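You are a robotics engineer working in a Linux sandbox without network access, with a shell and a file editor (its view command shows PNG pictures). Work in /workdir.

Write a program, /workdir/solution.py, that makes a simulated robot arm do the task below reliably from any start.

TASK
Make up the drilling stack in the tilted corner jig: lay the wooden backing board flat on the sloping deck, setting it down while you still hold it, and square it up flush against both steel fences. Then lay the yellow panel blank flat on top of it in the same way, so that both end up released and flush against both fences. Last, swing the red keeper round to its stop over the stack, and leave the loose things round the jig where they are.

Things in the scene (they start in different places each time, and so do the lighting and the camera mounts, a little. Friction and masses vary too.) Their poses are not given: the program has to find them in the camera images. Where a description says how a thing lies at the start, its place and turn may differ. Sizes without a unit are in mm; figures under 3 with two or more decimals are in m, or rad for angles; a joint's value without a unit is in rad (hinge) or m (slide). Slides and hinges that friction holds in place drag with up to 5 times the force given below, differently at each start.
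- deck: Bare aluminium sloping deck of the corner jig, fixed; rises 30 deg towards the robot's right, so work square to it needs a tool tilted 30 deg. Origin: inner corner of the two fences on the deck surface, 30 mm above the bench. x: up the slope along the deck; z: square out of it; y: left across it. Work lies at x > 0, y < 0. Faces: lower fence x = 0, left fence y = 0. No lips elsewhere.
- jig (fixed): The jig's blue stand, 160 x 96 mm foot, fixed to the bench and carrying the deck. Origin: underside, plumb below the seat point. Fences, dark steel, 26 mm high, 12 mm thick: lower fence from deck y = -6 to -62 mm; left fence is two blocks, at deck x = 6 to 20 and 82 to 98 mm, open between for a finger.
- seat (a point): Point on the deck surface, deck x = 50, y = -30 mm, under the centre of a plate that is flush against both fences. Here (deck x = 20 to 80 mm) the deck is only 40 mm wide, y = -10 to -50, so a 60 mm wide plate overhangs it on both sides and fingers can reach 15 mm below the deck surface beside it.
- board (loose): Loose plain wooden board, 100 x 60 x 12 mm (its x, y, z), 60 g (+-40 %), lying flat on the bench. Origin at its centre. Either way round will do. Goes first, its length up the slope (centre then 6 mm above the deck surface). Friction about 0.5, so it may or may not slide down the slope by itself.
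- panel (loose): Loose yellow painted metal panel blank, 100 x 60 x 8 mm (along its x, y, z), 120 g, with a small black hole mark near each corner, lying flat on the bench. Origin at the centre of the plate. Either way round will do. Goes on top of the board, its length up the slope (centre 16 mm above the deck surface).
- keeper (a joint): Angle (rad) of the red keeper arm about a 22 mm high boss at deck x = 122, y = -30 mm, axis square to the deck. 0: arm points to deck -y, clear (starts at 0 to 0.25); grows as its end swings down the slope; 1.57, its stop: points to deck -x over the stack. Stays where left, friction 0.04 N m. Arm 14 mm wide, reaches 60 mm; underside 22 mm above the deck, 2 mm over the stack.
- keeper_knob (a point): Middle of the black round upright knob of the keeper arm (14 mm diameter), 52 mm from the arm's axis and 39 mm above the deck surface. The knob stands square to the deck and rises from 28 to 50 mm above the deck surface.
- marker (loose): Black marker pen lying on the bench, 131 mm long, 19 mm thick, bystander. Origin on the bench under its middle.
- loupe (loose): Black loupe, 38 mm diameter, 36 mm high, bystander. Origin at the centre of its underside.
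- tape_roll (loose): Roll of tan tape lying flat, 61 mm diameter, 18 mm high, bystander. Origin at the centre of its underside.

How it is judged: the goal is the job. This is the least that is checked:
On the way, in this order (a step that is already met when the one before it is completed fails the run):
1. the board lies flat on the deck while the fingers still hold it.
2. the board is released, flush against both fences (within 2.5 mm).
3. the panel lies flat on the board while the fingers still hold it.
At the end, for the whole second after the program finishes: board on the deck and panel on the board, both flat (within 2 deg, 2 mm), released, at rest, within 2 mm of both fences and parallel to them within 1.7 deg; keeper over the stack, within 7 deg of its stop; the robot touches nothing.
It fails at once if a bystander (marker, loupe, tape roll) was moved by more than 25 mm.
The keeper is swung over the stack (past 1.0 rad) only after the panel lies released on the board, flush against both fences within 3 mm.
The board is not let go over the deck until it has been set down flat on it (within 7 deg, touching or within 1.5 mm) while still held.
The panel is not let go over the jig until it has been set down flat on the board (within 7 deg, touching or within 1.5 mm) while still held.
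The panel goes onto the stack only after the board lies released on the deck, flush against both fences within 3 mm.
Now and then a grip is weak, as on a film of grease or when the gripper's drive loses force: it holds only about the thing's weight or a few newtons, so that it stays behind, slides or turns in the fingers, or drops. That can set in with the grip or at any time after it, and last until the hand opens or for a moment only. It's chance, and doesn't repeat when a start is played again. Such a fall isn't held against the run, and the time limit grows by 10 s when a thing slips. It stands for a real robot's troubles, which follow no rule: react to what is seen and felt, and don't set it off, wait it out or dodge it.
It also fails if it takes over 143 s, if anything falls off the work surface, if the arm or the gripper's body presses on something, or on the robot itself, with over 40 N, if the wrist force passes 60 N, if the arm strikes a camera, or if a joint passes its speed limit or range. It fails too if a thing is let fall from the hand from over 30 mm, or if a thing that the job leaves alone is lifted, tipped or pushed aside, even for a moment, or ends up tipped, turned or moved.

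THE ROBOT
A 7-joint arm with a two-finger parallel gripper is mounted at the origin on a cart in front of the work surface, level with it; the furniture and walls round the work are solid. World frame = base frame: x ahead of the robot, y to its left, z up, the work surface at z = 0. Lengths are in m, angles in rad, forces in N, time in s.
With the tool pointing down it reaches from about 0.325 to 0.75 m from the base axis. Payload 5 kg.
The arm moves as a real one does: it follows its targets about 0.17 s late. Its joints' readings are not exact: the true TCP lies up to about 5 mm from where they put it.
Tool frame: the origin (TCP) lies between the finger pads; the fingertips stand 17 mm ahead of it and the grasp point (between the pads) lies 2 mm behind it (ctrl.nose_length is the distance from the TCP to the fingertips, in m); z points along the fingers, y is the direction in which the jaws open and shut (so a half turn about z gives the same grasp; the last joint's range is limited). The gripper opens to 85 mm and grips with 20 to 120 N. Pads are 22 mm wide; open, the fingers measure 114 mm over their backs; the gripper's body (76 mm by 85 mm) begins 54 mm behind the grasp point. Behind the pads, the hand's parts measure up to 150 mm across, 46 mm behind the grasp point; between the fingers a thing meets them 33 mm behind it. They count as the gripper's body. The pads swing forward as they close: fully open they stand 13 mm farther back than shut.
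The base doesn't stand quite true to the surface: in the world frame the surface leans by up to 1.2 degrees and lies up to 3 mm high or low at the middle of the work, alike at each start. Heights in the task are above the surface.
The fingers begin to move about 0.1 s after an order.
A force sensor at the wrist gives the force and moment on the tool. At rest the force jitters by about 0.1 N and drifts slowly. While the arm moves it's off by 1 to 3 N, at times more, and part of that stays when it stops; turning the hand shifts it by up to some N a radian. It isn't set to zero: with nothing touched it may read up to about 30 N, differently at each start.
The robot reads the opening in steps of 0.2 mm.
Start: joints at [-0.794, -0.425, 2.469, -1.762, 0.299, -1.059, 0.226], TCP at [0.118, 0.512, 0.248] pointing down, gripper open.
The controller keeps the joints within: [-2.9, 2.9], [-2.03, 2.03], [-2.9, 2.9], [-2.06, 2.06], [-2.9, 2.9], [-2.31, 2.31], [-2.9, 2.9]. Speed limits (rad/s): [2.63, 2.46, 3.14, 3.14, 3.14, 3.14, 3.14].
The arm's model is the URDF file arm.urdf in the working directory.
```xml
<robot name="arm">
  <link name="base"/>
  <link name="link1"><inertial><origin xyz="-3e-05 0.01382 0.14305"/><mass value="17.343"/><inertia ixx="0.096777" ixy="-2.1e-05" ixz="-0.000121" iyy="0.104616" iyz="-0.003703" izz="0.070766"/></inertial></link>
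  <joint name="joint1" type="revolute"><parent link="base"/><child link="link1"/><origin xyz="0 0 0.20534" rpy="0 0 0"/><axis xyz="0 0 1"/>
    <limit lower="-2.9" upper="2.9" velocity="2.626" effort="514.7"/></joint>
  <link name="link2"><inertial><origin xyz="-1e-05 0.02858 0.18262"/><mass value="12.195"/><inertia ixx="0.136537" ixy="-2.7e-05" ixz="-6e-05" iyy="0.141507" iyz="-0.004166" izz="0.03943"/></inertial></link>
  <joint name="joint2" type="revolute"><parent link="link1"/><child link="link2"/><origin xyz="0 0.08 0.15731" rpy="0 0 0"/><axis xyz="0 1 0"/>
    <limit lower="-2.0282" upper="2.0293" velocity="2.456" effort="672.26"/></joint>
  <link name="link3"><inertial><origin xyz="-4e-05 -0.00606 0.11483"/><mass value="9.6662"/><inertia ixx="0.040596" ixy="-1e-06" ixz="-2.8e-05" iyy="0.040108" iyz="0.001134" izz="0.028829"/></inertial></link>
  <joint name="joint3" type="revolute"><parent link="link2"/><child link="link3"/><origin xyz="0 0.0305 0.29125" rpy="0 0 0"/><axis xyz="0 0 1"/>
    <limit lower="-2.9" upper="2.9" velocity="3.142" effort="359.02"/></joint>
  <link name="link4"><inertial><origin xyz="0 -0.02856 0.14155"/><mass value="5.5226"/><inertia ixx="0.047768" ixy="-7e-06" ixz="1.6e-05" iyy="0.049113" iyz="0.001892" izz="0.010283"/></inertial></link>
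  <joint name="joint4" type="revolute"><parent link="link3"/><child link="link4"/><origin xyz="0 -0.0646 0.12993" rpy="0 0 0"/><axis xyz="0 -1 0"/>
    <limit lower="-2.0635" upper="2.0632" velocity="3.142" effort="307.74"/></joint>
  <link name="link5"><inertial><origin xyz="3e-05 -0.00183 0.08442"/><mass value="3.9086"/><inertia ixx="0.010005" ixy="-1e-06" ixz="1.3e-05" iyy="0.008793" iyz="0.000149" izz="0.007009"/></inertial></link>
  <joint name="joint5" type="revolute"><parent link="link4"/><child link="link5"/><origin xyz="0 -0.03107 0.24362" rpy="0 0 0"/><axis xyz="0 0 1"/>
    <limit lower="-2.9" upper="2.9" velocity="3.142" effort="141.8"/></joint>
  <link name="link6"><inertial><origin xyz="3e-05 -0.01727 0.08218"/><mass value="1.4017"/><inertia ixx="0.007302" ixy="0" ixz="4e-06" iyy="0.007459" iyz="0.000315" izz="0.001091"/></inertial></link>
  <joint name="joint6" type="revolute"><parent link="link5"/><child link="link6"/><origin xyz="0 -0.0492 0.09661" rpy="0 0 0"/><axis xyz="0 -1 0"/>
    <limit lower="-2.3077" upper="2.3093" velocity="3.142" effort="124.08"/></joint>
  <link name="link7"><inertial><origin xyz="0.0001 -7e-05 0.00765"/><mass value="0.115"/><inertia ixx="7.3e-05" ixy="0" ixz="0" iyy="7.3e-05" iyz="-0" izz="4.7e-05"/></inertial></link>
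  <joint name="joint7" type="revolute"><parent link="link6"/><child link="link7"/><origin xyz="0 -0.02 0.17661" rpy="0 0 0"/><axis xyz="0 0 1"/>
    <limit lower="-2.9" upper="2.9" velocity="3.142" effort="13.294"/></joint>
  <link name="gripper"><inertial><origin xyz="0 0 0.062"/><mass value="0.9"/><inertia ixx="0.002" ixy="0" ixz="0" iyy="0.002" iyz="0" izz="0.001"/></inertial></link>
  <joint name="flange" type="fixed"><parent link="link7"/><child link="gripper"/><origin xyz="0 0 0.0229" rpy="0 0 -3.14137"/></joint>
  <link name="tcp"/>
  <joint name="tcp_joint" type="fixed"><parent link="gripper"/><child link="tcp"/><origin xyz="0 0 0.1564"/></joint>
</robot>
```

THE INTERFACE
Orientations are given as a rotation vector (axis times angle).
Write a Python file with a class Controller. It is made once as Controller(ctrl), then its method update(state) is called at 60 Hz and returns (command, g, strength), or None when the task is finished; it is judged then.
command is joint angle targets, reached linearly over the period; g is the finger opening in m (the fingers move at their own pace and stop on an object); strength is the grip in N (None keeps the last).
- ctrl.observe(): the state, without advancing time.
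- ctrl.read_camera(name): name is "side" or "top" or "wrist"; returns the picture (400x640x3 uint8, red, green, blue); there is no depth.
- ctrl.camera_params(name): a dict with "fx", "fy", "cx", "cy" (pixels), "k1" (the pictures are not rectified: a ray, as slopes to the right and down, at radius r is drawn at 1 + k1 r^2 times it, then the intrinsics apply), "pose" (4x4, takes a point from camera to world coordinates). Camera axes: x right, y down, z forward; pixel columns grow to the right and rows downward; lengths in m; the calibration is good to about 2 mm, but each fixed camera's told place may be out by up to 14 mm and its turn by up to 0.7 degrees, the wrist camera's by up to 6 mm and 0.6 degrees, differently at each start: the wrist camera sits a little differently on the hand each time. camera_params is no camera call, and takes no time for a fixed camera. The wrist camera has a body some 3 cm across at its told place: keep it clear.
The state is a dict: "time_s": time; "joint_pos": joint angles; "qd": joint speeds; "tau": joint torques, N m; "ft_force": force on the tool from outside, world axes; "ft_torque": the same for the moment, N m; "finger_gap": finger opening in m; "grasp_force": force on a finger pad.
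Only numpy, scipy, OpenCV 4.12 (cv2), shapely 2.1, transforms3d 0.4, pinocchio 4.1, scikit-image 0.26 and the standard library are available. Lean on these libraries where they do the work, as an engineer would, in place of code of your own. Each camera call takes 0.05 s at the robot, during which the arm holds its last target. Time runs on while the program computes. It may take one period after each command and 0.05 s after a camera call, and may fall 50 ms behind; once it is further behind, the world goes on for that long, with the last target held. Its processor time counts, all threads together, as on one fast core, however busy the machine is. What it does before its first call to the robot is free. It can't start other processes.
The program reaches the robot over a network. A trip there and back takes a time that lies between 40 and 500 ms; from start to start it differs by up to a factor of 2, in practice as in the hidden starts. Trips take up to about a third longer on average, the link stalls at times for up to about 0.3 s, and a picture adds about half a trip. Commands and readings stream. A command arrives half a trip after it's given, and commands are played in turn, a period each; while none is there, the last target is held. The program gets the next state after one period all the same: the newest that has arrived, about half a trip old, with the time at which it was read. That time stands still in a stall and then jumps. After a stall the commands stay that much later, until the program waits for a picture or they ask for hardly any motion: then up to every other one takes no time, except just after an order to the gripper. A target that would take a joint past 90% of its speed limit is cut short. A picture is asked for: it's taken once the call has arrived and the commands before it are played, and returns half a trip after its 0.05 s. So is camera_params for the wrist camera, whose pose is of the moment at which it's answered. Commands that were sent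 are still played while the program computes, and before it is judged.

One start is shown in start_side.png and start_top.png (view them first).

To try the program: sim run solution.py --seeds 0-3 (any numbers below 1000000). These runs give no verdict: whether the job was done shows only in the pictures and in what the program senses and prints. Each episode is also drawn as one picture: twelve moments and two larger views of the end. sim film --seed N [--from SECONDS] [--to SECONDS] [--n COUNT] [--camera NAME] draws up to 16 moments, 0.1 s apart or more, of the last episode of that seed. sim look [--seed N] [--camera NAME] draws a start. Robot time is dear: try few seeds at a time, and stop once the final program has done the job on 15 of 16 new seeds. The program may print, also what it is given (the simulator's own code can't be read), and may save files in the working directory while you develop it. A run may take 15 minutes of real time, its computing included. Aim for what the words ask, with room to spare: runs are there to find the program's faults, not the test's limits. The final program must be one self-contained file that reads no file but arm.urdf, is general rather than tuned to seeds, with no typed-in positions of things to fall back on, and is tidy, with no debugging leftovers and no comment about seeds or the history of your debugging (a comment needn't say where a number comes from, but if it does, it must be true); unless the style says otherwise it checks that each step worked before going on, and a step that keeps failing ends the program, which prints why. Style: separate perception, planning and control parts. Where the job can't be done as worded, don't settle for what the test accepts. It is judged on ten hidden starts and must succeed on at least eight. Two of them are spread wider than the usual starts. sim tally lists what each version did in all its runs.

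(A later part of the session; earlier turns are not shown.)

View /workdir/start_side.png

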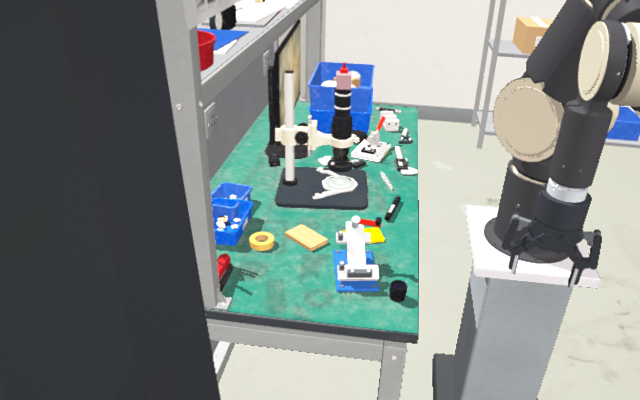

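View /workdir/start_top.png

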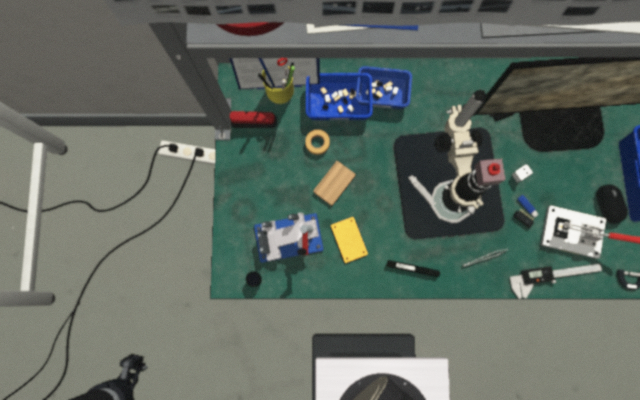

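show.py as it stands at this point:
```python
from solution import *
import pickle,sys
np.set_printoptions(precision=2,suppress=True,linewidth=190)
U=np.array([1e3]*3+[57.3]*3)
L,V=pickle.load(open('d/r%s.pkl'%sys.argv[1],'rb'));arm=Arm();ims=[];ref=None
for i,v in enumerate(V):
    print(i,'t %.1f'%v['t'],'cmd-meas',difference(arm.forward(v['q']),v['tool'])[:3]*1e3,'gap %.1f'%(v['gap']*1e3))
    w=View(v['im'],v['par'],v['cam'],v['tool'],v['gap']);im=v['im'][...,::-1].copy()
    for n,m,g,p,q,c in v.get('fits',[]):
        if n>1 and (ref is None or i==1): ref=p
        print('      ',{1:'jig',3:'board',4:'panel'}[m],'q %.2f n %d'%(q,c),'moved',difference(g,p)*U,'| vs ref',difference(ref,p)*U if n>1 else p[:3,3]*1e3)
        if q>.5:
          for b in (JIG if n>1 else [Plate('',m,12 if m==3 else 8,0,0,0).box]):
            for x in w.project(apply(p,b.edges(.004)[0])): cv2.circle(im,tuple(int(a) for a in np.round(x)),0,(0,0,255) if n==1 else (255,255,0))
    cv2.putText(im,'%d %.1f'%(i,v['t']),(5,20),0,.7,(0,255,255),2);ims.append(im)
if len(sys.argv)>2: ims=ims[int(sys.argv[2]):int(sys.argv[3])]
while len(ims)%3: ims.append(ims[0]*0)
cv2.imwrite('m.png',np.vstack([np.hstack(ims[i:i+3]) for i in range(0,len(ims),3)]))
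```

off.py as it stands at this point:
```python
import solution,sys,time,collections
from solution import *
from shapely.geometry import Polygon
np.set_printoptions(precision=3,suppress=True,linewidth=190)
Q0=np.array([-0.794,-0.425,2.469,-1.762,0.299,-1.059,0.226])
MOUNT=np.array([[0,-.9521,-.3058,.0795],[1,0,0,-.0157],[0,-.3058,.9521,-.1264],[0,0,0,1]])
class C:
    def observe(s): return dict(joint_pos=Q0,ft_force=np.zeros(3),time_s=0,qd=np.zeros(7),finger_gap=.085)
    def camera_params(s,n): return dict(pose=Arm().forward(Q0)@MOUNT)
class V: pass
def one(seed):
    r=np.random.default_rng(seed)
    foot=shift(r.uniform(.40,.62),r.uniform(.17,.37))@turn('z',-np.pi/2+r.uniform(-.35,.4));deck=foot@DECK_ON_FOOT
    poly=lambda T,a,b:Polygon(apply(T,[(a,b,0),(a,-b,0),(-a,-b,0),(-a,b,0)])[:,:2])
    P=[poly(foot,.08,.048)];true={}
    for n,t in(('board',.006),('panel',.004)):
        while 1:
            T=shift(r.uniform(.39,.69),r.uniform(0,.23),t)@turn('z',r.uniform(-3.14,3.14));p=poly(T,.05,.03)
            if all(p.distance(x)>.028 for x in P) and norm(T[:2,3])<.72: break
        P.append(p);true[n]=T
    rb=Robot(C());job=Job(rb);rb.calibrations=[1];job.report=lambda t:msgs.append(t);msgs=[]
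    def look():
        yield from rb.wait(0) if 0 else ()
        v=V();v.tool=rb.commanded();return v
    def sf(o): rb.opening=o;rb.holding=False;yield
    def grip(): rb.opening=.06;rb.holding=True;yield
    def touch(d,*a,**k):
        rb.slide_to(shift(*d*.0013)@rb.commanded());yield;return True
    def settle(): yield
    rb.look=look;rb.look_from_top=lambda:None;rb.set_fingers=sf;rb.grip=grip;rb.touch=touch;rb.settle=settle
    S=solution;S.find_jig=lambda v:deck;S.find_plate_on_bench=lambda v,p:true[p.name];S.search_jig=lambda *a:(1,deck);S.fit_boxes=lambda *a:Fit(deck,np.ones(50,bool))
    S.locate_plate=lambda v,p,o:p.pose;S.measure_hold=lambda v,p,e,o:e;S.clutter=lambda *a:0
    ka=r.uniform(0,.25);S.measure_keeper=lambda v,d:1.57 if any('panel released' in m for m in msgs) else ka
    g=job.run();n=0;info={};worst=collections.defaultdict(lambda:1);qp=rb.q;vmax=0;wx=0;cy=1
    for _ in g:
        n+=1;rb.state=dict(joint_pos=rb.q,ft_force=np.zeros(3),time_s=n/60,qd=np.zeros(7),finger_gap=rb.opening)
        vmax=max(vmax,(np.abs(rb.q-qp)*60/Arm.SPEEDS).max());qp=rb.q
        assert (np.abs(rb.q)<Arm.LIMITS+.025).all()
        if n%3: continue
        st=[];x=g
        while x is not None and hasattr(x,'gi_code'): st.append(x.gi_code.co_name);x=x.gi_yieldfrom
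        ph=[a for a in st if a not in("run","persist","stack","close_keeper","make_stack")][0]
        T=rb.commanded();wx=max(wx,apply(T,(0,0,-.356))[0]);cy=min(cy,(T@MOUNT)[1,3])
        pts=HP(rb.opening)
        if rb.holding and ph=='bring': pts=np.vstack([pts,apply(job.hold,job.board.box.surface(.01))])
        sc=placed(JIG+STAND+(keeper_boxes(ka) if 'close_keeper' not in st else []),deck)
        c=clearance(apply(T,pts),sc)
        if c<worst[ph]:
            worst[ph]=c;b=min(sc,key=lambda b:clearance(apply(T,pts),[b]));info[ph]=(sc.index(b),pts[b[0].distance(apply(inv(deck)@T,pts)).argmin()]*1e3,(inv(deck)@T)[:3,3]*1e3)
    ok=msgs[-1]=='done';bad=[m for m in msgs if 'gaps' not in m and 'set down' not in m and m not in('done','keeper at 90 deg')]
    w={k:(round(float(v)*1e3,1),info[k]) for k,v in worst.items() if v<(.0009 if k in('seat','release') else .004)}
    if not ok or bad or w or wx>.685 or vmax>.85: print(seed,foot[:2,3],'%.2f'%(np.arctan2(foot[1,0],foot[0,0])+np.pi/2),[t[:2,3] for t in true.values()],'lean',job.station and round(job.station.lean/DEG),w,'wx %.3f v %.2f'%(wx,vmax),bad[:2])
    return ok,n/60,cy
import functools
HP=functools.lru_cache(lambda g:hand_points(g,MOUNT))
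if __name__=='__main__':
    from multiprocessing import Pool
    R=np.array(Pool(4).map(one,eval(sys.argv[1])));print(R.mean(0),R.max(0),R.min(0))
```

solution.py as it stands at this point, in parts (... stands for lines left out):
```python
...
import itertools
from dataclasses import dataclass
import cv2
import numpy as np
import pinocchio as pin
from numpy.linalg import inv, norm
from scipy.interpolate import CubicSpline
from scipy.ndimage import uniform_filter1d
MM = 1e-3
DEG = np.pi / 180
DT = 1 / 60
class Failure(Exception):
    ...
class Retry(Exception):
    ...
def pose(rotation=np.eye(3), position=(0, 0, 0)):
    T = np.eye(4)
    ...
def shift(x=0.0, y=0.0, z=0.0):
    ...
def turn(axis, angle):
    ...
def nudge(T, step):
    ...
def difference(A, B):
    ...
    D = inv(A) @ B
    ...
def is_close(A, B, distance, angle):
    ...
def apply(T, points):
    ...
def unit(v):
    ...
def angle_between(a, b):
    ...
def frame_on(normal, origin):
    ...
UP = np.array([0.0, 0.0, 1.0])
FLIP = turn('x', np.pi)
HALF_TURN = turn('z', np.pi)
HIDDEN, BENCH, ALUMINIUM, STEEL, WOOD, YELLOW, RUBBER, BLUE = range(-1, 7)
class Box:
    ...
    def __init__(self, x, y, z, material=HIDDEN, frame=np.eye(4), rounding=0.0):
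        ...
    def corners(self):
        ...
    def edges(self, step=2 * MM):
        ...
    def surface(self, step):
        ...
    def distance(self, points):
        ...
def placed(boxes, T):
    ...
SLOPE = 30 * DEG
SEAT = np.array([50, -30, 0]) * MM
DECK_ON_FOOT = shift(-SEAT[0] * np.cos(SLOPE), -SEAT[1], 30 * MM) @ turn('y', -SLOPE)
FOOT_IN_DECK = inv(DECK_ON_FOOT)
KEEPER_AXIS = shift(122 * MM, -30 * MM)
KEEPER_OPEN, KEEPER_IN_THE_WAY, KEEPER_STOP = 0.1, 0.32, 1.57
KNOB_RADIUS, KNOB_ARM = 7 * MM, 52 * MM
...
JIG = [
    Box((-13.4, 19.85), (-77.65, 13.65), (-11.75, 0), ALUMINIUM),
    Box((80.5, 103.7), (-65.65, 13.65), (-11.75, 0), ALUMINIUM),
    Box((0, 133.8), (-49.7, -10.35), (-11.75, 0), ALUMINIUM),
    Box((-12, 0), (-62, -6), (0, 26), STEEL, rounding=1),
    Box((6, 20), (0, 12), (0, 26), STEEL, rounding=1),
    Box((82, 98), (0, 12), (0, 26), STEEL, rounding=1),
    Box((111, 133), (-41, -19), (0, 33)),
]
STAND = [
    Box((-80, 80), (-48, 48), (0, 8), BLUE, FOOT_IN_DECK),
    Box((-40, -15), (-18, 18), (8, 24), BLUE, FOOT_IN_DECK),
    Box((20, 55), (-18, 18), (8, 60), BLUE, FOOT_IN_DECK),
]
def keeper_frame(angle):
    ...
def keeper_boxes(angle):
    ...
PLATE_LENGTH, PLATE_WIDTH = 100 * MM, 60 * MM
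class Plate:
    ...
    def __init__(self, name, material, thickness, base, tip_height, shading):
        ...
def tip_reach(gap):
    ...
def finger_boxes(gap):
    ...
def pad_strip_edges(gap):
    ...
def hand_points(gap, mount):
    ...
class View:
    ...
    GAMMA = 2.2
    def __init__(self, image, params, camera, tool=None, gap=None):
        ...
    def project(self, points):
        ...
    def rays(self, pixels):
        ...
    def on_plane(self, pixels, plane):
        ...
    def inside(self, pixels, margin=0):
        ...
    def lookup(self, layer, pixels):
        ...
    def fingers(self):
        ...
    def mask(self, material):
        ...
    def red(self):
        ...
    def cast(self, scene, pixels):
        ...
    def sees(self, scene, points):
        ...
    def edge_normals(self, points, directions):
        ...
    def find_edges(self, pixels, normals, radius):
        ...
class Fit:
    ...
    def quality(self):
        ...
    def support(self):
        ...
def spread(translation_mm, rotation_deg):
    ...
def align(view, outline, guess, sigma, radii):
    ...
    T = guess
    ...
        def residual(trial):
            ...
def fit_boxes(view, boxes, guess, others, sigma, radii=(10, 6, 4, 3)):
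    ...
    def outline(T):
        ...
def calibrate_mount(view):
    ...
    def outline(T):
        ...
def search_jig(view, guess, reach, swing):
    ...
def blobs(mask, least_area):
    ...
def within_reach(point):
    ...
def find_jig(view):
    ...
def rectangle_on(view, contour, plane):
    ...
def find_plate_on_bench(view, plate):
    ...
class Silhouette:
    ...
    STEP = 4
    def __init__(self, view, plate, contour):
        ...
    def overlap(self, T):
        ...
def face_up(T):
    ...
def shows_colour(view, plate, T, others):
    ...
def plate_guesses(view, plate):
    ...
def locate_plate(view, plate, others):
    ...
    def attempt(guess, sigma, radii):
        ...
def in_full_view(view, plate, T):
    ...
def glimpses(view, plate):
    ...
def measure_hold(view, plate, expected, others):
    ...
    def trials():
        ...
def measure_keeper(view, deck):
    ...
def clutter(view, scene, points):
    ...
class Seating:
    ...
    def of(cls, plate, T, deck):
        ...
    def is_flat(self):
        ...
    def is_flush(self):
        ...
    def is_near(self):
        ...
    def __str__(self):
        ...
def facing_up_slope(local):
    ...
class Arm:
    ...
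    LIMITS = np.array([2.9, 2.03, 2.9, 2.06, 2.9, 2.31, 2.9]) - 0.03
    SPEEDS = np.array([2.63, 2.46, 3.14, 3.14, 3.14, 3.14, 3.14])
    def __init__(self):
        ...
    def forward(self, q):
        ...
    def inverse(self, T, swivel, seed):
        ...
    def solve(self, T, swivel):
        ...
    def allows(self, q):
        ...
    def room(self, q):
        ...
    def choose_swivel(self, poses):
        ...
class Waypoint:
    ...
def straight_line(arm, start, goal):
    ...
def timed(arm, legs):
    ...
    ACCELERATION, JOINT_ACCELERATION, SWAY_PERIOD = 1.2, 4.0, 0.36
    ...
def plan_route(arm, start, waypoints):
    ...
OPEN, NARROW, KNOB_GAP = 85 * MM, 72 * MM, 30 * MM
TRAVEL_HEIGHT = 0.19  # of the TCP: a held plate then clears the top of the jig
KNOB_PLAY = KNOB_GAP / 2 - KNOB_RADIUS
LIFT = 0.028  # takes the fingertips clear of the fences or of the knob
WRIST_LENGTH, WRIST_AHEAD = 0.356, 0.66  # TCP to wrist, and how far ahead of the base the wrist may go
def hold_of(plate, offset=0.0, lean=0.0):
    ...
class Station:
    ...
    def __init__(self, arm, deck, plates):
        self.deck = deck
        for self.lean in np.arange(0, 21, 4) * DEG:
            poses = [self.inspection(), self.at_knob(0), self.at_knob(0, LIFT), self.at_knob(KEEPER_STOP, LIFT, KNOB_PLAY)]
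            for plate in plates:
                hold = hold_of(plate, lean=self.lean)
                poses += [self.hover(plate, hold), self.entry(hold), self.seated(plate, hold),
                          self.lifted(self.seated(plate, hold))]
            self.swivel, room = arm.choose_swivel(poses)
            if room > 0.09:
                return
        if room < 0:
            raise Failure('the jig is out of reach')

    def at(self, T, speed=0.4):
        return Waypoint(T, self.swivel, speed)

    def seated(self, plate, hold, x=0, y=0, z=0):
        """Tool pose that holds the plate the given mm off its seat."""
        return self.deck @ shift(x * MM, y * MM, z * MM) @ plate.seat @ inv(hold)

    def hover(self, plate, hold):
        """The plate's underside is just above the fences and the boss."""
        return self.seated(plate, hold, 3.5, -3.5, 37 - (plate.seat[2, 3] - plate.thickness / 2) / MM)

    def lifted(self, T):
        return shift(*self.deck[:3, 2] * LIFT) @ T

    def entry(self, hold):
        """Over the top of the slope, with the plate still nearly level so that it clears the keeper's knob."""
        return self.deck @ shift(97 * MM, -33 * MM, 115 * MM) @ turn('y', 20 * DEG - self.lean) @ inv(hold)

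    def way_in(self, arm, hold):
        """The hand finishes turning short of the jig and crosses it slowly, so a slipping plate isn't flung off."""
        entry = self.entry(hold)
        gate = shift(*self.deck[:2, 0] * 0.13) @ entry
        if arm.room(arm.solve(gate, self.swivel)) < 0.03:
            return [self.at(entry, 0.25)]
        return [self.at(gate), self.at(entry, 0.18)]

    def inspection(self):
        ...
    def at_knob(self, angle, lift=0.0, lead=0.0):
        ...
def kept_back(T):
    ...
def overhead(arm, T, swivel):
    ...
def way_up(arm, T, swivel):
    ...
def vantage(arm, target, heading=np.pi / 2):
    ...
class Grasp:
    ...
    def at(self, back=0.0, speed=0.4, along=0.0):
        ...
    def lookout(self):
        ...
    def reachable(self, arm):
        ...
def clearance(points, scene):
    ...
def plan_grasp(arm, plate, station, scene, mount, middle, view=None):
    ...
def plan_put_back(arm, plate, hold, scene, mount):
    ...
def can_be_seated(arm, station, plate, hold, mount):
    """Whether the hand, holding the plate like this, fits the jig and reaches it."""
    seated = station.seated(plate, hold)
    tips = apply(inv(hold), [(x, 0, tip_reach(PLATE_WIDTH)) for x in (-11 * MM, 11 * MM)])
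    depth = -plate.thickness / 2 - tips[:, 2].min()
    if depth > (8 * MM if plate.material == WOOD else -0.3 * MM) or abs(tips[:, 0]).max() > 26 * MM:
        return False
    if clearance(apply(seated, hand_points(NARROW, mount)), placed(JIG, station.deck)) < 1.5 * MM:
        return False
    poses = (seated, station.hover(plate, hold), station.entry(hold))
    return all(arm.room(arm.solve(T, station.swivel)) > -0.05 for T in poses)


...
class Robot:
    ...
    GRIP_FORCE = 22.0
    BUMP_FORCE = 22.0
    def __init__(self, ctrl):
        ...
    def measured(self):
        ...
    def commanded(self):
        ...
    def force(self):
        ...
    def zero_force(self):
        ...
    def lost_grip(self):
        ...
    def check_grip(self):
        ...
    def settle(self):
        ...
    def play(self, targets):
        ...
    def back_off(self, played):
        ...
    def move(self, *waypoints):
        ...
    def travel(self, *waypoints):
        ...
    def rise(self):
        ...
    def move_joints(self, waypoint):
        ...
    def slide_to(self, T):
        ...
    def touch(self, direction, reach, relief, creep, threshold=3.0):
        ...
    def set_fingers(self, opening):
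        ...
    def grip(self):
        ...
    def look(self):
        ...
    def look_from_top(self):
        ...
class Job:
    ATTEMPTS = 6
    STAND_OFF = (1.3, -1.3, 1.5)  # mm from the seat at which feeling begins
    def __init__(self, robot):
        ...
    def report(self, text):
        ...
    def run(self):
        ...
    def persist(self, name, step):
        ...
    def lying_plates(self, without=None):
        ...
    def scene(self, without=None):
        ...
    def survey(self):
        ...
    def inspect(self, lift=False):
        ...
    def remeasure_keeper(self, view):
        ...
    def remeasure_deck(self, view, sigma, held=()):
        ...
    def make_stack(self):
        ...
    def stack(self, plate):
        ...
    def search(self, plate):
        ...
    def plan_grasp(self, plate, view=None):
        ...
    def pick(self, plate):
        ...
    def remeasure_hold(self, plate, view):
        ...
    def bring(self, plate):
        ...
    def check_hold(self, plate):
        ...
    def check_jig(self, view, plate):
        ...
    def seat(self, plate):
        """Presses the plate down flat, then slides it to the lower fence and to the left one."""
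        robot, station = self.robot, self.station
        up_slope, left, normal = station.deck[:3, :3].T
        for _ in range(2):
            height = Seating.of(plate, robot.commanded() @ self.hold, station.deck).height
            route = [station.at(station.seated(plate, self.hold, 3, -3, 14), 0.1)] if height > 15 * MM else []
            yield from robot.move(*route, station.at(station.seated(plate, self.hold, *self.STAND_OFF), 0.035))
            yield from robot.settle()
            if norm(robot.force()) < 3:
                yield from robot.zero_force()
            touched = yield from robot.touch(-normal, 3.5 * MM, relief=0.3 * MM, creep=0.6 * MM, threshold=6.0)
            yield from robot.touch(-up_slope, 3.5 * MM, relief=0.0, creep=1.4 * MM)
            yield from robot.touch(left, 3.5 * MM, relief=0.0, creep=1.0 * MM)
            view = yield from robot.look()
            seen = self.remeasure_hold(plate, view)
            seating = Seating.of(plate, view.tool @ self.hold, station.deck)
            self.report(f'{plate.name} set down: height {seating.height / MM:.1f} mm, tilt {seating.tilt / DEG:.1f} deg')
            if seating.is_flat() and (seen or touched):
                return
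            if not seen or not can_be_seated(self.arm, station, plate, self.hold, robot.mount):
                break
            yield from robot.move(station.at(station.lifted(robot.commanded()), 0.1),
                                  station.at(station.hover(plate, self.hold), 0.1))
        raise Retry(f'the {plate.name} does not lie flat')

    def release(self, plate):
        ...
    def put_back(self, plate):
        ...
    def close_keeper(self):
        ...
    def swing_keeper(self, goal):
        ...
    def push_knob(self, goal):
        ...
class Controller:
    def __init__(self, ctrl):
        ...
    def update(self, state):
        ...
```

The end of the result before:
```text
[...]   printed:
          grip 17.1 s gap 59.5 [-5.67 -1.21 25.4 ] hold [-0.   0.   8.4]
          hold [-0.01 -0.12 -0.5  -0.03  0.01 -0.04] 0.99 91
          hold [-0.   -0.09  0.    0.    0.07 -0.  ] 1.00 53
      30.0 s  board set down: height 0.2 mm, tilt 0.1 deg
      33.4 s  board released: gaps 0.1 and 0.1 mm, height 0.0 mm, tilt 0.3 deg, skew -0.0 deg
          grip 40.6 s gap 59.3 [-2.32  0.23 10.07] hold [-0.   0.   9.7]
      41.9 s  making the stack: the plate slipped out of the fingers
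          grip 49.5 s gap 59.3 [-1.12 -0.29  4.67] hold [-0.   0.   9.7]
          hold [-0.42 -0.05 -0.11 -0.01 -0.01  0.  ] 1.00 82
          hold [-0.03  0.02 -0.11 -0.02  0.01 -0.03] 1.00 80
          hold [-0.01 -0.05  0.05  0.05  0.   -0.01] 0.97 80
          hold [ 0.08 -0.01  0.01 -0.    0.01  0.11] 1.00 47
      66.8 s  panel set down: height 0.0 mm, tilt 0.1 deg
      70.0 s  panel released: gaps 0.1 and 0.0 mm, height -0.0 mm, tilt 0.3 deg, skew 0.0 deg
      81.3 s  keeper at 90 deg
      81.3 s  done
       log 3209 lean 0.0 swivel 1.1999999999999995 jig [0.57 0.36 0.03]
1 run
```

```bash
cd /workdir; python show.py 7277 3 12 | cut -c1-150 | sed -n 7,60p; sim film --seed 17 --from 20.5 --to 23 --n 12 --camera side
```

View /workdir/m.png

```text
       board q 1.00 n 156 moved [-1.09 -2.91  0.46  0.02  0.69 -0.11] | vs ref [476.05  81.85   8.12]
3 t 21.4 cmd-meas [ 0.08 -0.02 -0.05] gap 70.0
       board q 0.02 n 101 moved [-0.14 -0.38 -1.4  -0.09 -0.06  0.1 ] | vs ref [536.14 283.67  95.01]
       board q 0.96 n 110 moved [-4.81  0.06 -6.01  0.22  0.25  0.12] | vs ref [536.55 285.38  88.68]
       board q 0.95 n 110 moved [ 1.18  0.06 -2.03  0.24  0.3   0.13] | vs ref [536.55 285.37  88.65]
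       board q 0.96 n 110 moved [ 2.21  0.06 -5.73  0.23 -9.65  0.16] | vs ref [536.55 285.38  88.66]
       board q 0.95 n 110 moved [ 1.52  0.06 -1.8   0.24 -9.66  0.16] | vs ref [536.55 285.37  88.65]
       board q 0.95 n 109 moved [ 0.81  0.06 -2.19  0.23 10.23  0.1 ] | vs ref [536.55 285.38  88.67]
       board q 0.96 n 109 moved [-4.39  0.06 -2.84  0.24 -9.67  0.15] | vs ref [536.55 285.37  88.65]
       jig q 0.95 n 188 moved [-0.14  0.18  0.26  0.    0.05 -0.09] | vs ref [-0.14  0.18  0.26  0.    0.05 -0.09]
4 t 26.4 cmd-meas [ 0.04  0.06 -0.28] gap 72.1
5 t 28.4 cmd-meas [-0.01  0.01  0.06] gap 72.1
       board q 0.22 n 117 moved [ -0.75   8.47  -3.33   2.37  -2.03 -11.88] | vs ref [698.32 160.64 -32.15]
       board q 0.35 n 107 moved [-5.63  9.24 -4.18  5.76  0.05 -8.62] | vs ref [680.65 173.79   2.08]
       board q 0.27 n 129 moved [-7.47  0.31 -1.58  1.13 -6.2  -0.12] | vs ref [673.85 184.28  11.9 ]
       board q 0.28 n 103 moved [-1.42  9.28 -1.55  1.63 -1.17 -4.35] | vs ref [672.25 183.7   21.67]
       board q 0.14 n 130 moved [-15.68  -0.84  -0.27  -1.05  -1.01   1.38] | vs ref [706.3  170.46 -13.09]
       board q 0.24 n 116 moved [ 0.73 12.62 -2.25  3.61 -1.85 -8.6 ] | vs ref [663.9  186.58  29.46]
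       board q 0.28 n 109 moved [ 0.15 11.97 -1.47  3.64 -1.09 -6.44] | vs ref [660.23 190.07  39.88]
       board q 0.10 n 92 moved [-1.    0.    0.47  1.89 -2.93  0.16] | vs ref [634.49 233.77 107.82]
6 t 31.0 cmd-meas [-0.01 -0.05  0.07] gap 72.1
       board q 0.19 n 166 moved [ 5.47 -0.64  2.88 -1.02 -2.97  6.28] | vs ref [676.95 169.6   -7.38]
       board q 0.15 n 166 moved [-13.47   0.72   8.56  -2.62   4.19   1.77] | vs ref [677.68 178.09  -3.06]
       board q 0.24 n 168 moved [-5.26  0.23 -5.56 -0.64  4.65  4.21] | vs ref [676.98 175.39   5.25]
       board q 0.27 n 166 moved [-10.67  -0.15  -8.64  -2.19   3.58   0.32] | vs ref [676.61 173.45   1.74]
       board q 0.24 n 166 moved [ 0.47 -0.85 -3.15 -1.19 -4.03 -8.45] | vs ref [678.54 178.01   6.38]
       board q 0.23 n 220 moved [-7.26 -0.28 -5.56  4.48  0.5   3.32] | vs ref [678.68 174.79   2.23]
       board q 0.25 n 167 moved [-9.93 -0.51 -7.75  2.53  5.02 -9.72] | vs ref [675.59 176.49  10.26]
       board q 0.21 n 220 moved [-7.84 -0.25 -6.02  3.65  0.54  2.78] | vs ref [678.43 174.89   2.83]
7 t 34.4 cmd-meas [-0.06 -0.02  0.22] gap 72.1
8 t 37.6 cmd-meas [ 0.04  0.04 -0.11] gap 72.1
       board q 0.07 n 96 moved [-0.21  0.   -2.75 -3.13  2.63  2.08] | vs ref [682.49 163.83  -0.79]
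       board q 0.04 n 93 moved [-0.12  0.   -2.48  0.44  2.52  0.15] | vs ref [677.53 163.39   5.12]
       board q 0.10 n 93 moved [ 0.18 -0.   -1.6  -4.79 -1.04 -1.26] | vs ref [662.85 156.91  55.16]
9 t 40.4 cmd-meas [ 0.01  0.03 -0.05] gap 72.1
10 t 43.3 cmd-meas [-0.05  0.01  0.03] gap 72.1
       board q 0.52 n 44 moved [  1.35   5.04  -4.87  -3.03  -4.   -12.16] | vs ref [704.77 162.9  -28.36]
       board q 0.52 n 63 moved [  2.32   0.63  -6.28  -5.2   -9.35 -10.92] | vs ref [683.72 185.27  -0.77]
       board q 0.56 n 64 moved [ 1.45  0.08 -2.53 -6.01  0.27 -0.89] | vs ref [705.11 158.56 -24.09]
       board q 0.57 n 60 moved [ 0.97 -1.03 -1.88 -3.11 -0.2   0.81] | vs ref [708.45 156.28 -27.5 ]
       board q 0.68 n 59 moved [ 0.51 -0.33 -0.94 -2.9  -0.29  0.57] | vs ref [699.71 162.38 -16.81]
       board q 0.48 n 63 moved [ 1.01  1.14 -1.64 -4.53  0.18 -0.59] | vs ref [694.51 165.81 -11.43]
       board q 0.62 n 55 moved [  2.98  -3.89  -6.69   1.12  -9.73 -14.91] | vs ref [676.87 192.87  15.03]
       board q 0.36 n 47 moved [-2.97  3.95  4.94 -2.02 -1.91 -2.06] | vs ref [703.32 159.42 -16.25]
11 t 46.4 cmd-meas [ 0.   -0.05  0.15] gap 72.1
       board q 0.44 n 138 moved [-3.32  0.11 -3.78 -0.5   4.68 -2.76] | vs ref [673.45 177.98  12.58]
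       board q 0.31 n 109 moved [-5.81 -1.15 -5.6  -0.34  4.27 -8.82] | vs ref [674.34 177.84  10.84]
       board q 0.14 n 112 moved [ 1.42  0.41 -4.91 -2.5  -2.07  7.82] | vs ref [674.3  174.32   2.05]
       board q 0.34 n 95 moved [ 1.24  0.28 -1.4   3.62  0.85  0.81] | vs ref [679.19 170.25  -2.73]
       board q 0.24 n 93 moved [  4.15   1.67  -1.35  -0.13   3.55 -12.95] | vs ref [675.18 175.74   9.33]
       board q 0.31 n 95 moved [ 0.3   0.49 -1.48 -3.03 -2.    2.81] | vs ref [675.58 162.67 -12.58]
       board q 0.31 n 95 moved [-0.13  0.21 -1.61 -3.28 -2.65  0.87] | vs ref [674.21 166.81  -6.39]
       board q 0.36 n 97 moved [ 0.81  1.22 -2.94  2.87 -2.11 -1.69] | vs ref [670.33 183.84  19.51]
picture: /workdir/pics/part_5_17.png
```

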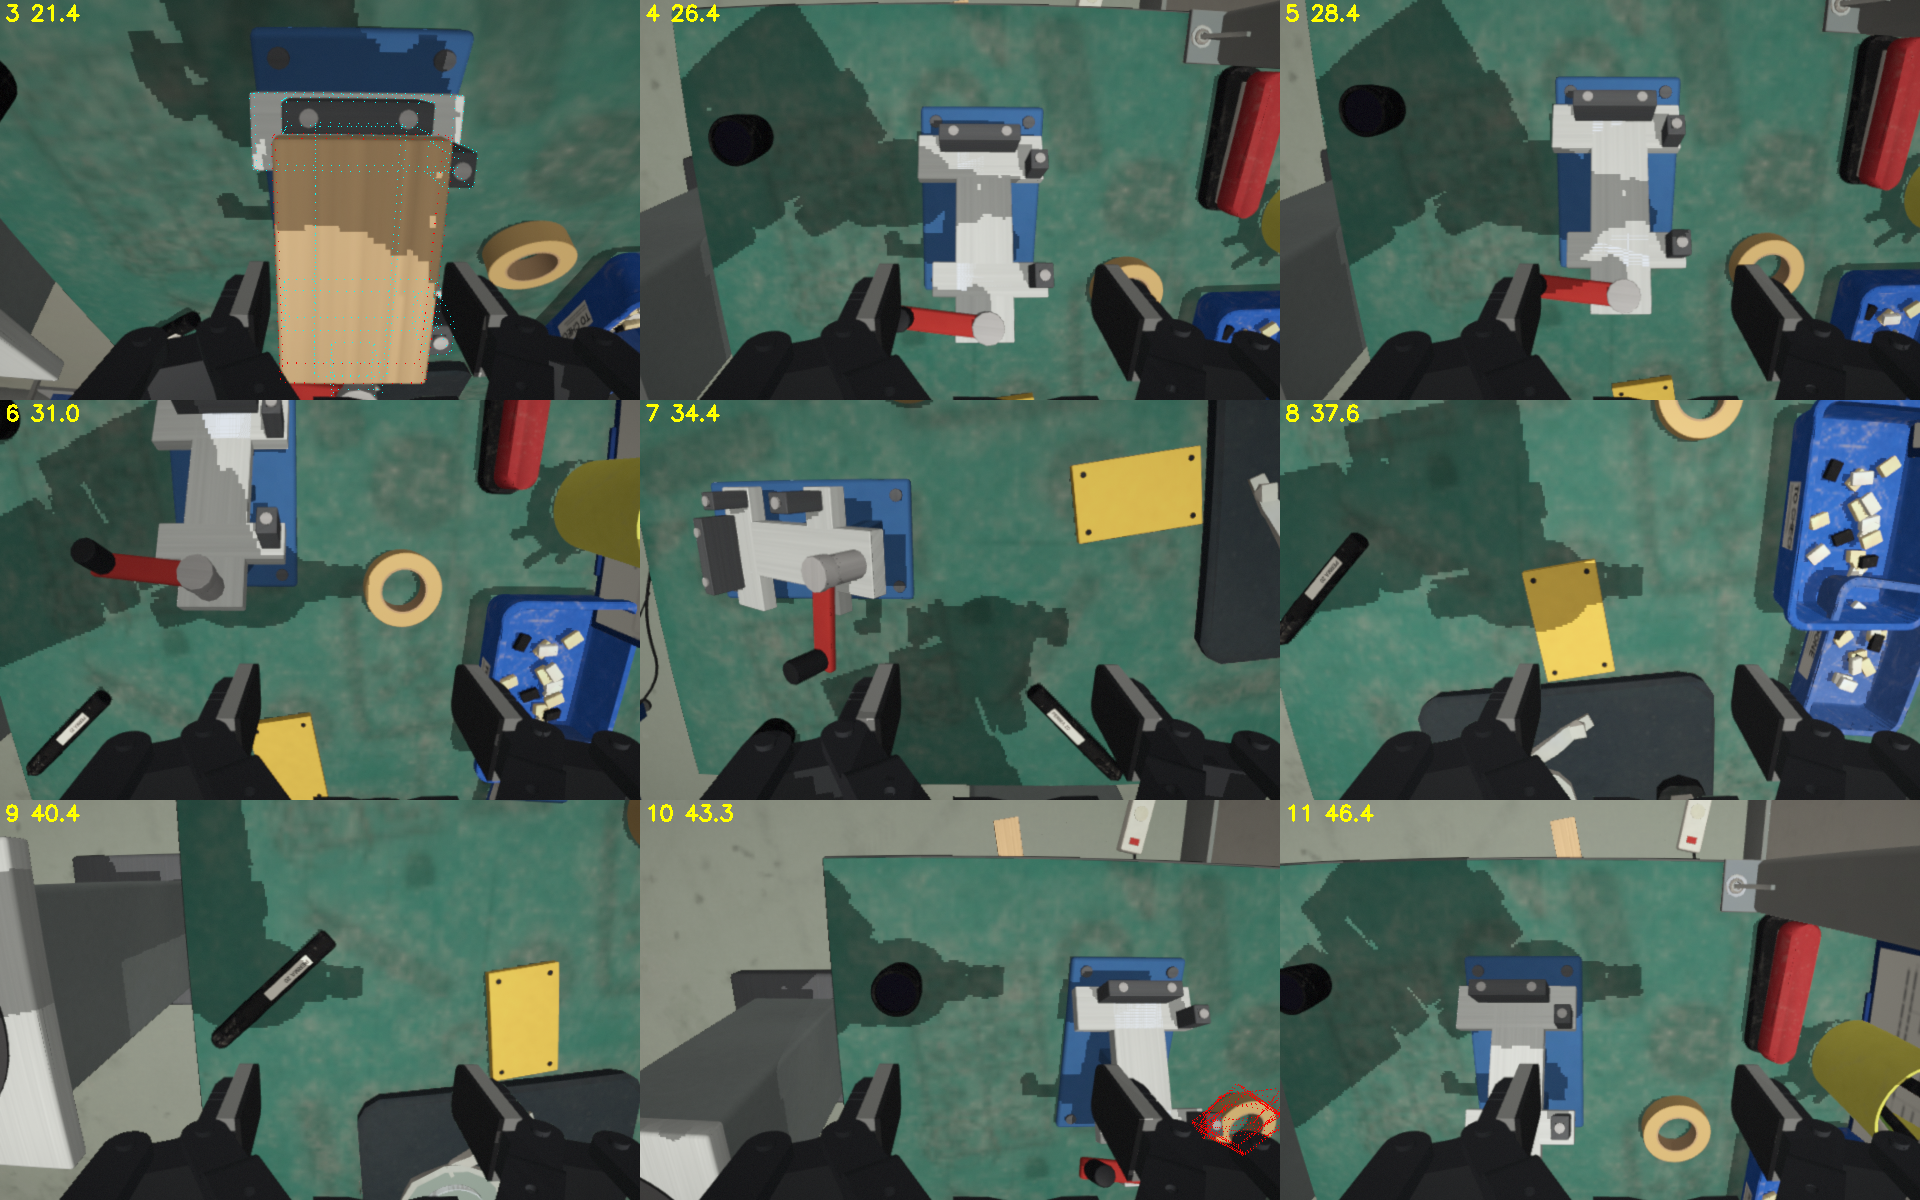

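```bash
cd /workdir; python - <<'EOF'
s=open('solution.py').read()
def rep(a,b):
    global s
    assert s.count(a)==1,(s.count(a),a)
    s=s.replace(a,b)
rep('''    def hover(self, plate, hold):
        """The plate's underside is just above the fences and the boss."""
        return self.seated(plate, hold, 3.5, -3.5, 37 - (plate.seat[2, 3] - plate.thickness / 2) / MM)
''','''    def hover(self, plate, hold, up_slope=22):
        """Just above the fences and the boss, and so far up the slope that the lower fence would catch a fall."""
        return self.seated(plate, hold, up_slope, -3.5, 39 - (plate.seat[2, 3] - plate.thickness / 2) / MM)

    def brink(self, plate, hold):
        """From here the plate can be lowered between the lower fence and the boss."""
        return self.hover(plate, hold, up_slope=5.5)
''')
rep("shift(97 * MM, -33 * MM, 115 * MM)","shift(135 * MM, -30 * MM, 90 * MM)")
rep("self.deck[:2, 0] * 0.13","self.deck[:2, 0] * 0.08")
rep("poses += [self.hover(plate, hold), self.entry(hold)","poses += [self.brink(plate, hold), self.entry(hold)")
rep("poses = (seated, station.hover(plate, hold), station.entry(hold))","poses = (seated, station.brink(plate, hold), station.hover(plate, hold), station.entry(hold))")
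rep('''            route = [station.at(station.seated(plate, self.hold, 3, -3, 14), 0.1)] if height > 15 * MM else []
''','''            way_down = station.brink(plate, self.hold), station.seated(plate, self.hold, 3.5, -3, 12)
            route = [station.at(T, 0.1) for T in way_down] if height > 15 * MM else []
''')
rep('''            yield from robot.move(station.at(station.lifted(robot.commanded()), 0.1),
                                  station.at(station.hover(plate, self.hold), 0.1))
''','''            yield from robot.move(station.at(station.lifted(robot.commanded()), 0.1))
''')
open('solution.py','w').write(s)
EOF
sed -i "s/if rb.holding and ph=='bring':/if rb.holding and (ph=='bring' or (ph=='seat' and (inv(deck)@T)[2,3]>.03)):/" off.py
OMP_NUM_THREADS=1 python off.py "range(120)"
```

```text
18 [0.488 0.313] -0.14 [array([0.583, 0.133]), array([0.427, 0.072])] lean 0 {'seat': (0.4, (10, array([-49.84, -29.84,  14.24]), array([ 54.887, -33.242,  44.226])))} wx 0.623 v 0.71 []
19 [0.492 0.355] -0.14 [array([0.408, 0.071]), array([0.624, 0.124])] lean 0 {'seat': (0.5, (10, array([-49.84, -29.84,  14.24]), array([ 54.698, -33.145,  42.821])))} wx 0.640 v 0.71 []
42 [0.57  0.258] 0.29 [array([0.599, 0.022]), array([0.458, 0.128])] lean 0 {'bring': (0.4, (11, array([-11. , -38. ,  11.9]), array([ 96.374, -32.767,  63.786])))} wx 0.639 v 0.71 []
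43 [0.544 0.179] -0.33 [array([0.391, 0.071]), array([0.674, 0.136])] lean 0 {'bring': (3.2, (11, array([-11. , -38. ,  11.9]), array([ 90.238, -31.928,  65.86 ]))), 'seat': (-0.3, (10, array([-49.84, -29.84,  14.24]), array([ 54.753, -33.242,  43.297])))} wx 0.674 v 0.71 []
44 [0.427 0.222] -0.05 [array([0.681, 0.037]), array([0.575, 0.22 ])] lean 0 {'bring': (3.8, (11, array([-11. , -38. ,  11.9]), array([ 92.801, -32.239,  67.316]))), 'seat': (0.3, (10, array([-49.84, -29.84,  14.24]), array([ 54.663, -33.223,  42.322])))} wx 0.681 v 0.71 []
47 [0.563 0.321] -0.00 [array([0.421, 0.222]), array([0.52 , 0.071])] lean 0 {'seat': (0.5, (10, array([-49.84, -29.84,  15.54]), array([ 54.918, -33.197,  45.773])))} wx 0.586 v 0.71 []
65 [0.41  0.274] -0.07 [array([0.474, 0.01 ]), array([0.673, 0.114])] lean 0 {'seat': (0.9, (10, array([-49.84, -29.84,  15.54]), array([ 54.875, -33.209,  45.122])))} wx 0.673 v 0.71 []
66 [0.603 0.309] -0.30 [array([0.577, 0.109]), array([0.421, 0.101])] lean 16 {'seat': (0.5, (10, array([-49.39 , -29.84 ,   3.326]), array([ 58.09 , -33.161,  46.288])))} wx 0.668 v 0.71 []
100 [0.584 0.289] -0.13 [array([0.403, 0.224]), array([0.621, 0.114])] lean 4 {'seat': (-0.1, (10, array([-49.935, -29.84 ,  11.523]), array([ 55.562, -33.14 ,  43.564])))} wx 0.661 v 0.71 []
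103 [0.469 0.215] -0.21 [array([0.648, 0.197]), array([0.424, 0.058])] lean 0 {'bring': (3.6, (11, array([-11. , -38. ,  11.9]), array([ 90.863, -32.155,  66.149]))), 'seat': (0.3, (10, array([-49.84, -29.84,  15.54]), array([ 55.221, -33.238,  45.862])))} wx 0.661 v 0.71 []
14 [0.583 0.242] 0.18 [array([0.542, 0.053]), array([0.681, 0.069])] lean 0 {'bring': (3.5, (11, array([-11. , -38. ,  11.9]), array([ 92.474, -32.42 ,  66.786]))), 'seat': (0.6, (10, array([-49.84, -29.84,  14.24]), array([ 54.965, -33.278,  44.615])))} wx 0.681 v 0.71 []
15 [0.552 0.333] -0.09 [array([0.403, 0.131]), array([0.606, 0.079])] lean 4 {'seat': (0.1, (10, array([-49.935, -29.84 ,  11.523]), array([ 55.436, -33.112,  42.435])))} wx 0.661 v 0.71 []
35 [0.474 0.262] 0.35 [array([0.674, 0.022]), array([0.661, 0.187])] lean 0 {'bring': (3.0, (11, array([-11. , -38. ,  11.9]), array([ 91.497, -32.719,  66.069]))), 'seat': (-0.3, (10, array([-49.84, -29.84,  15.54]), array([ 54.899, -33.199,  45.121])))} wx 0.674 v 0.71 []
74 [0.597 0.274] 0.16 [array([0.591, 0.13 ]), array([0.391, 0.172])] lean 0 {'bring': (1.5, (11, array([-11. , -38. ,  11.9]), array([100.526, -32.654,  66.742])))} wx 0.613 v 0.71 []
75 [0.447 0.201] 0.15 [array([0.595, 0.215]), array([0.397, 0.032])] lean 0 {'bring': (3.1, (11, array([-11. , -38. ,  11.9]), array([ 90.027, -32.655,  65.299]))), 'seat': (-0.4, (10, array([-49.84, -29.84,  15.54]), array([ 54.893, -33.196,  45.121])))} wx 0.596 v 0.71 []
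3 [0.419 0.217] 0.25 [array([0.565, 0.022]), array([0.682, 0.069])] lean 0 {'bring': (3.8, (11, array([-11. , -38. ,  11.9]), array([ 90.611, -32.62 ,  65.717]))), 'seat': (0.4, (10, array([-56.84, -29.84,  15.54]), array([ 48.228, -33.23 ,  45.861])))} wx 0.679 v 0.71 []
51 [0.607 0.231] -0.16 [array([0.457, 0.181]), array([0.687, 0.049])] lean 0 {'seat': (0.4, (10, array([-56.84, -29.84,  15.54]), array([ 47.601, -33.144,  45.012])))} wx 0.681 v 0.71 []
52 [0.535 0.285] 0.04 [array([0.392, 0.127]), array([0.509, 0.004])] lean 0 {'bring': (3.4, (11, array([-11. , -38. ,  11.9]), array([ 92.435, -31.959,  67.006]))), 'seat': (0.3, (10, array([-49.84, -29.84,  15.54]), array([ 54.605, -33.174,  44.375])))} wx 0.551 v 0.71 []
55 [0.583 0.344] -0.19 [array([0.459, 0.113]), array([0.681, 0.135])] lean 12 {'seat': (-0.2, (10, array([-49.713, -29.84 ,   6.064]), array([ 57.34 , -33.117,  46.082])))} wx 0.613 v 0.71 []
80 [0.562 0.174] -0.32 [array([0.67 , 0.037]), array([0.553, 0.009])] lean 0 {'bring': (3.7, (11, array([-11. , -38. ,  11.9]), array([ 92.005, -31.734,  67.18 ]))), 'seat': (0.2, (10, array([-49.84, -29.84,  14.24]), array([ 54.828, -33.238,  43.798])))} wx 0.670 v 0.71 []
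83 [0.47  0.179] 0.12 [array([0.656, 0.094]), array([0.561, 0.008])] lean 0 {'bring': (3.6, (11, array([-11. , -38. ,  11.9]), array([ 92.987, -32.552,  67.033]))), 'seat': (0.3, (10, array([-49.84, -29.84,  14.24]), array([ 54.695, -33.21 ,  42.323])))} wx 0.661 v 0.71 []
106 [0.616 0.178] -0.26 [array([0.488, 0.044]), array([0.407, 0.146])] lean 0 {'seat': (-0.1, (10, array([-49.84, -29.84,  14.24]), array([ 54.813, -33.176,  43.408])))} wx 0.673 v 0.71 []
107 [0.543 0.266] 0.03 [array([0.61 , 0.113]), array([0.402, 0.025])] lean 0 {'bring': (3.5, (11, array([-11. , -38. ,  11.9]), array([ 89.338, -32.218,  64.802]))), 'seat': (-0.2, (10, array([-49.84, -29.84,  15.54]), array([ 54.884, -33.205,  45.123])))} wx 0.646 v 0.71 []
24 [0.473 0.251] 0.08 [array([0.652, 0.02 ]), array([0.636, 0.164])] lean 0 {'bring': (3.6, (11, array([-11. , -38. ,  11.9]), array([ 92.798, -32.301,  67.121]))), 'seat': (0.3, (10, array([-49.84, -29.84,  14.24]), array([ 54.675, -33.222,  42.324])))} wx 0.661 v 0.71 []
26 [0.508 0.217] -0.30 [array([0.58 , 0.039]), array([0.665, 0.168])] lean 0 {'bring': (4.0, (11, array([-11. , -38. ,  11.9]), array([ 89.447, -32.029,  65.346]))), 'seat': (-0.0, (10, array([-49.84, -29.84,  15.54]), array([ 55.017, -33.225,  45.531])))} wx 0.665 v 0.71 []
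27 [0.554 0.233] -0.26 [array([0.393, 0.046]), array([0.673, 0.093])] lean 0 {'seat': (0.8, (10, array([-49.84, -29.84,  15.54]), array([ 55.03 , -33.217,  45.877])))} wx 0.673 v 0.71 []
28 [0.587 0.347] 0.22 [array([0.4  , 0.012]), array([0.653, 0.219])] lean 0 {'bring': (0.8, (11, array([-11. , -38. ,  11.9]), array([ 95.794, -31.906,  59.316])))} wx 0.667 v 0.71 []
56 [0.56  0.173] 0.39 [array([0.468, 0.007]), array([0.653, 0.015])] lean 0 {'bring': (2.8, (11, array([-11. , -38. ,  11.9]), array([ 90.118, -32.993,  64.826]))), 'seat': (-0.3, (10, array([-49.84, -29.84,  15.54]), array([ 54.913, -33.199,  45.122])))} wx 0.661 v 0.71 []
58 [0.468 0.346] -0.17 [array([0.482, 0.032]), array([0.668, 0.123])] lean 0 {'seat': (0.2, (10, array([-49.84, -29.84,  15.54]), array([ 54.704, -33.186,  45.116])))} wx 0.668 v 0.71 []
59 [0.529 0.335] -0.26 [array([0.503, 0.043]), array([0.392, 0.224])] lean 4 {'seat': (0.3, (10, array([-50.026, -29.84 ,  12.82 ]), array([ 55.553, -33.172,  46.323])))} wx 0.581 v 0.71 []
60 [0.471 0.175] -0.31 [array([0.687, 0.199]), array([0.54, 0.  ])] lean 0 {'seat': (-0.2, (10, array([-56.84, -29.84,  14.24]), array([ 47.65 , -33.232,  42.326])))} wx 0.680 v 0.71 []
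61 [0.482 0.324] 0.15 [array([0.603, 0.1  ]), array([0.396, 0.005])] lean 0 {'bring': (3.1, (11, array([-11. , -38. ,  11.9]), array([ 90.629, -32.234,  65.685]))), 'seat': (0.0, (10, array([-49.84, -29.84,  14.24]), array([ 54.67 , -33.222,  42.328])))} wx 0.643 v 0.71 []
94 [0.453 0.328] 0.19 [array([0.404, 0.076]), array([0.682, 0.115])] lean 0 {'seat': (0.7, (10, array([-49.84, -29.84,  15.54]), array([ 54.884, -33.206,  45.122])))} wx 0.682 v 0.71 []
119 [0.61  0.316] 0.26 [array([0.433, 0.174]), array([0.559, 0.004])] lean 0 {'bring': (3.2, (11, array([-11. , -38. ,  11.9]), array([ 92.628, -31.518,  67.014]))), 'seat': (-0.1, (10, array([-49.84, -29.84,  14.24]), array([ 54.721, -33.203,  42.326])))} wx 0.627 v 0.70 []
[ 1.    33.145  0.058] [ 1.    38.333  0.165] [ 1.    30.1   -0.044]
```

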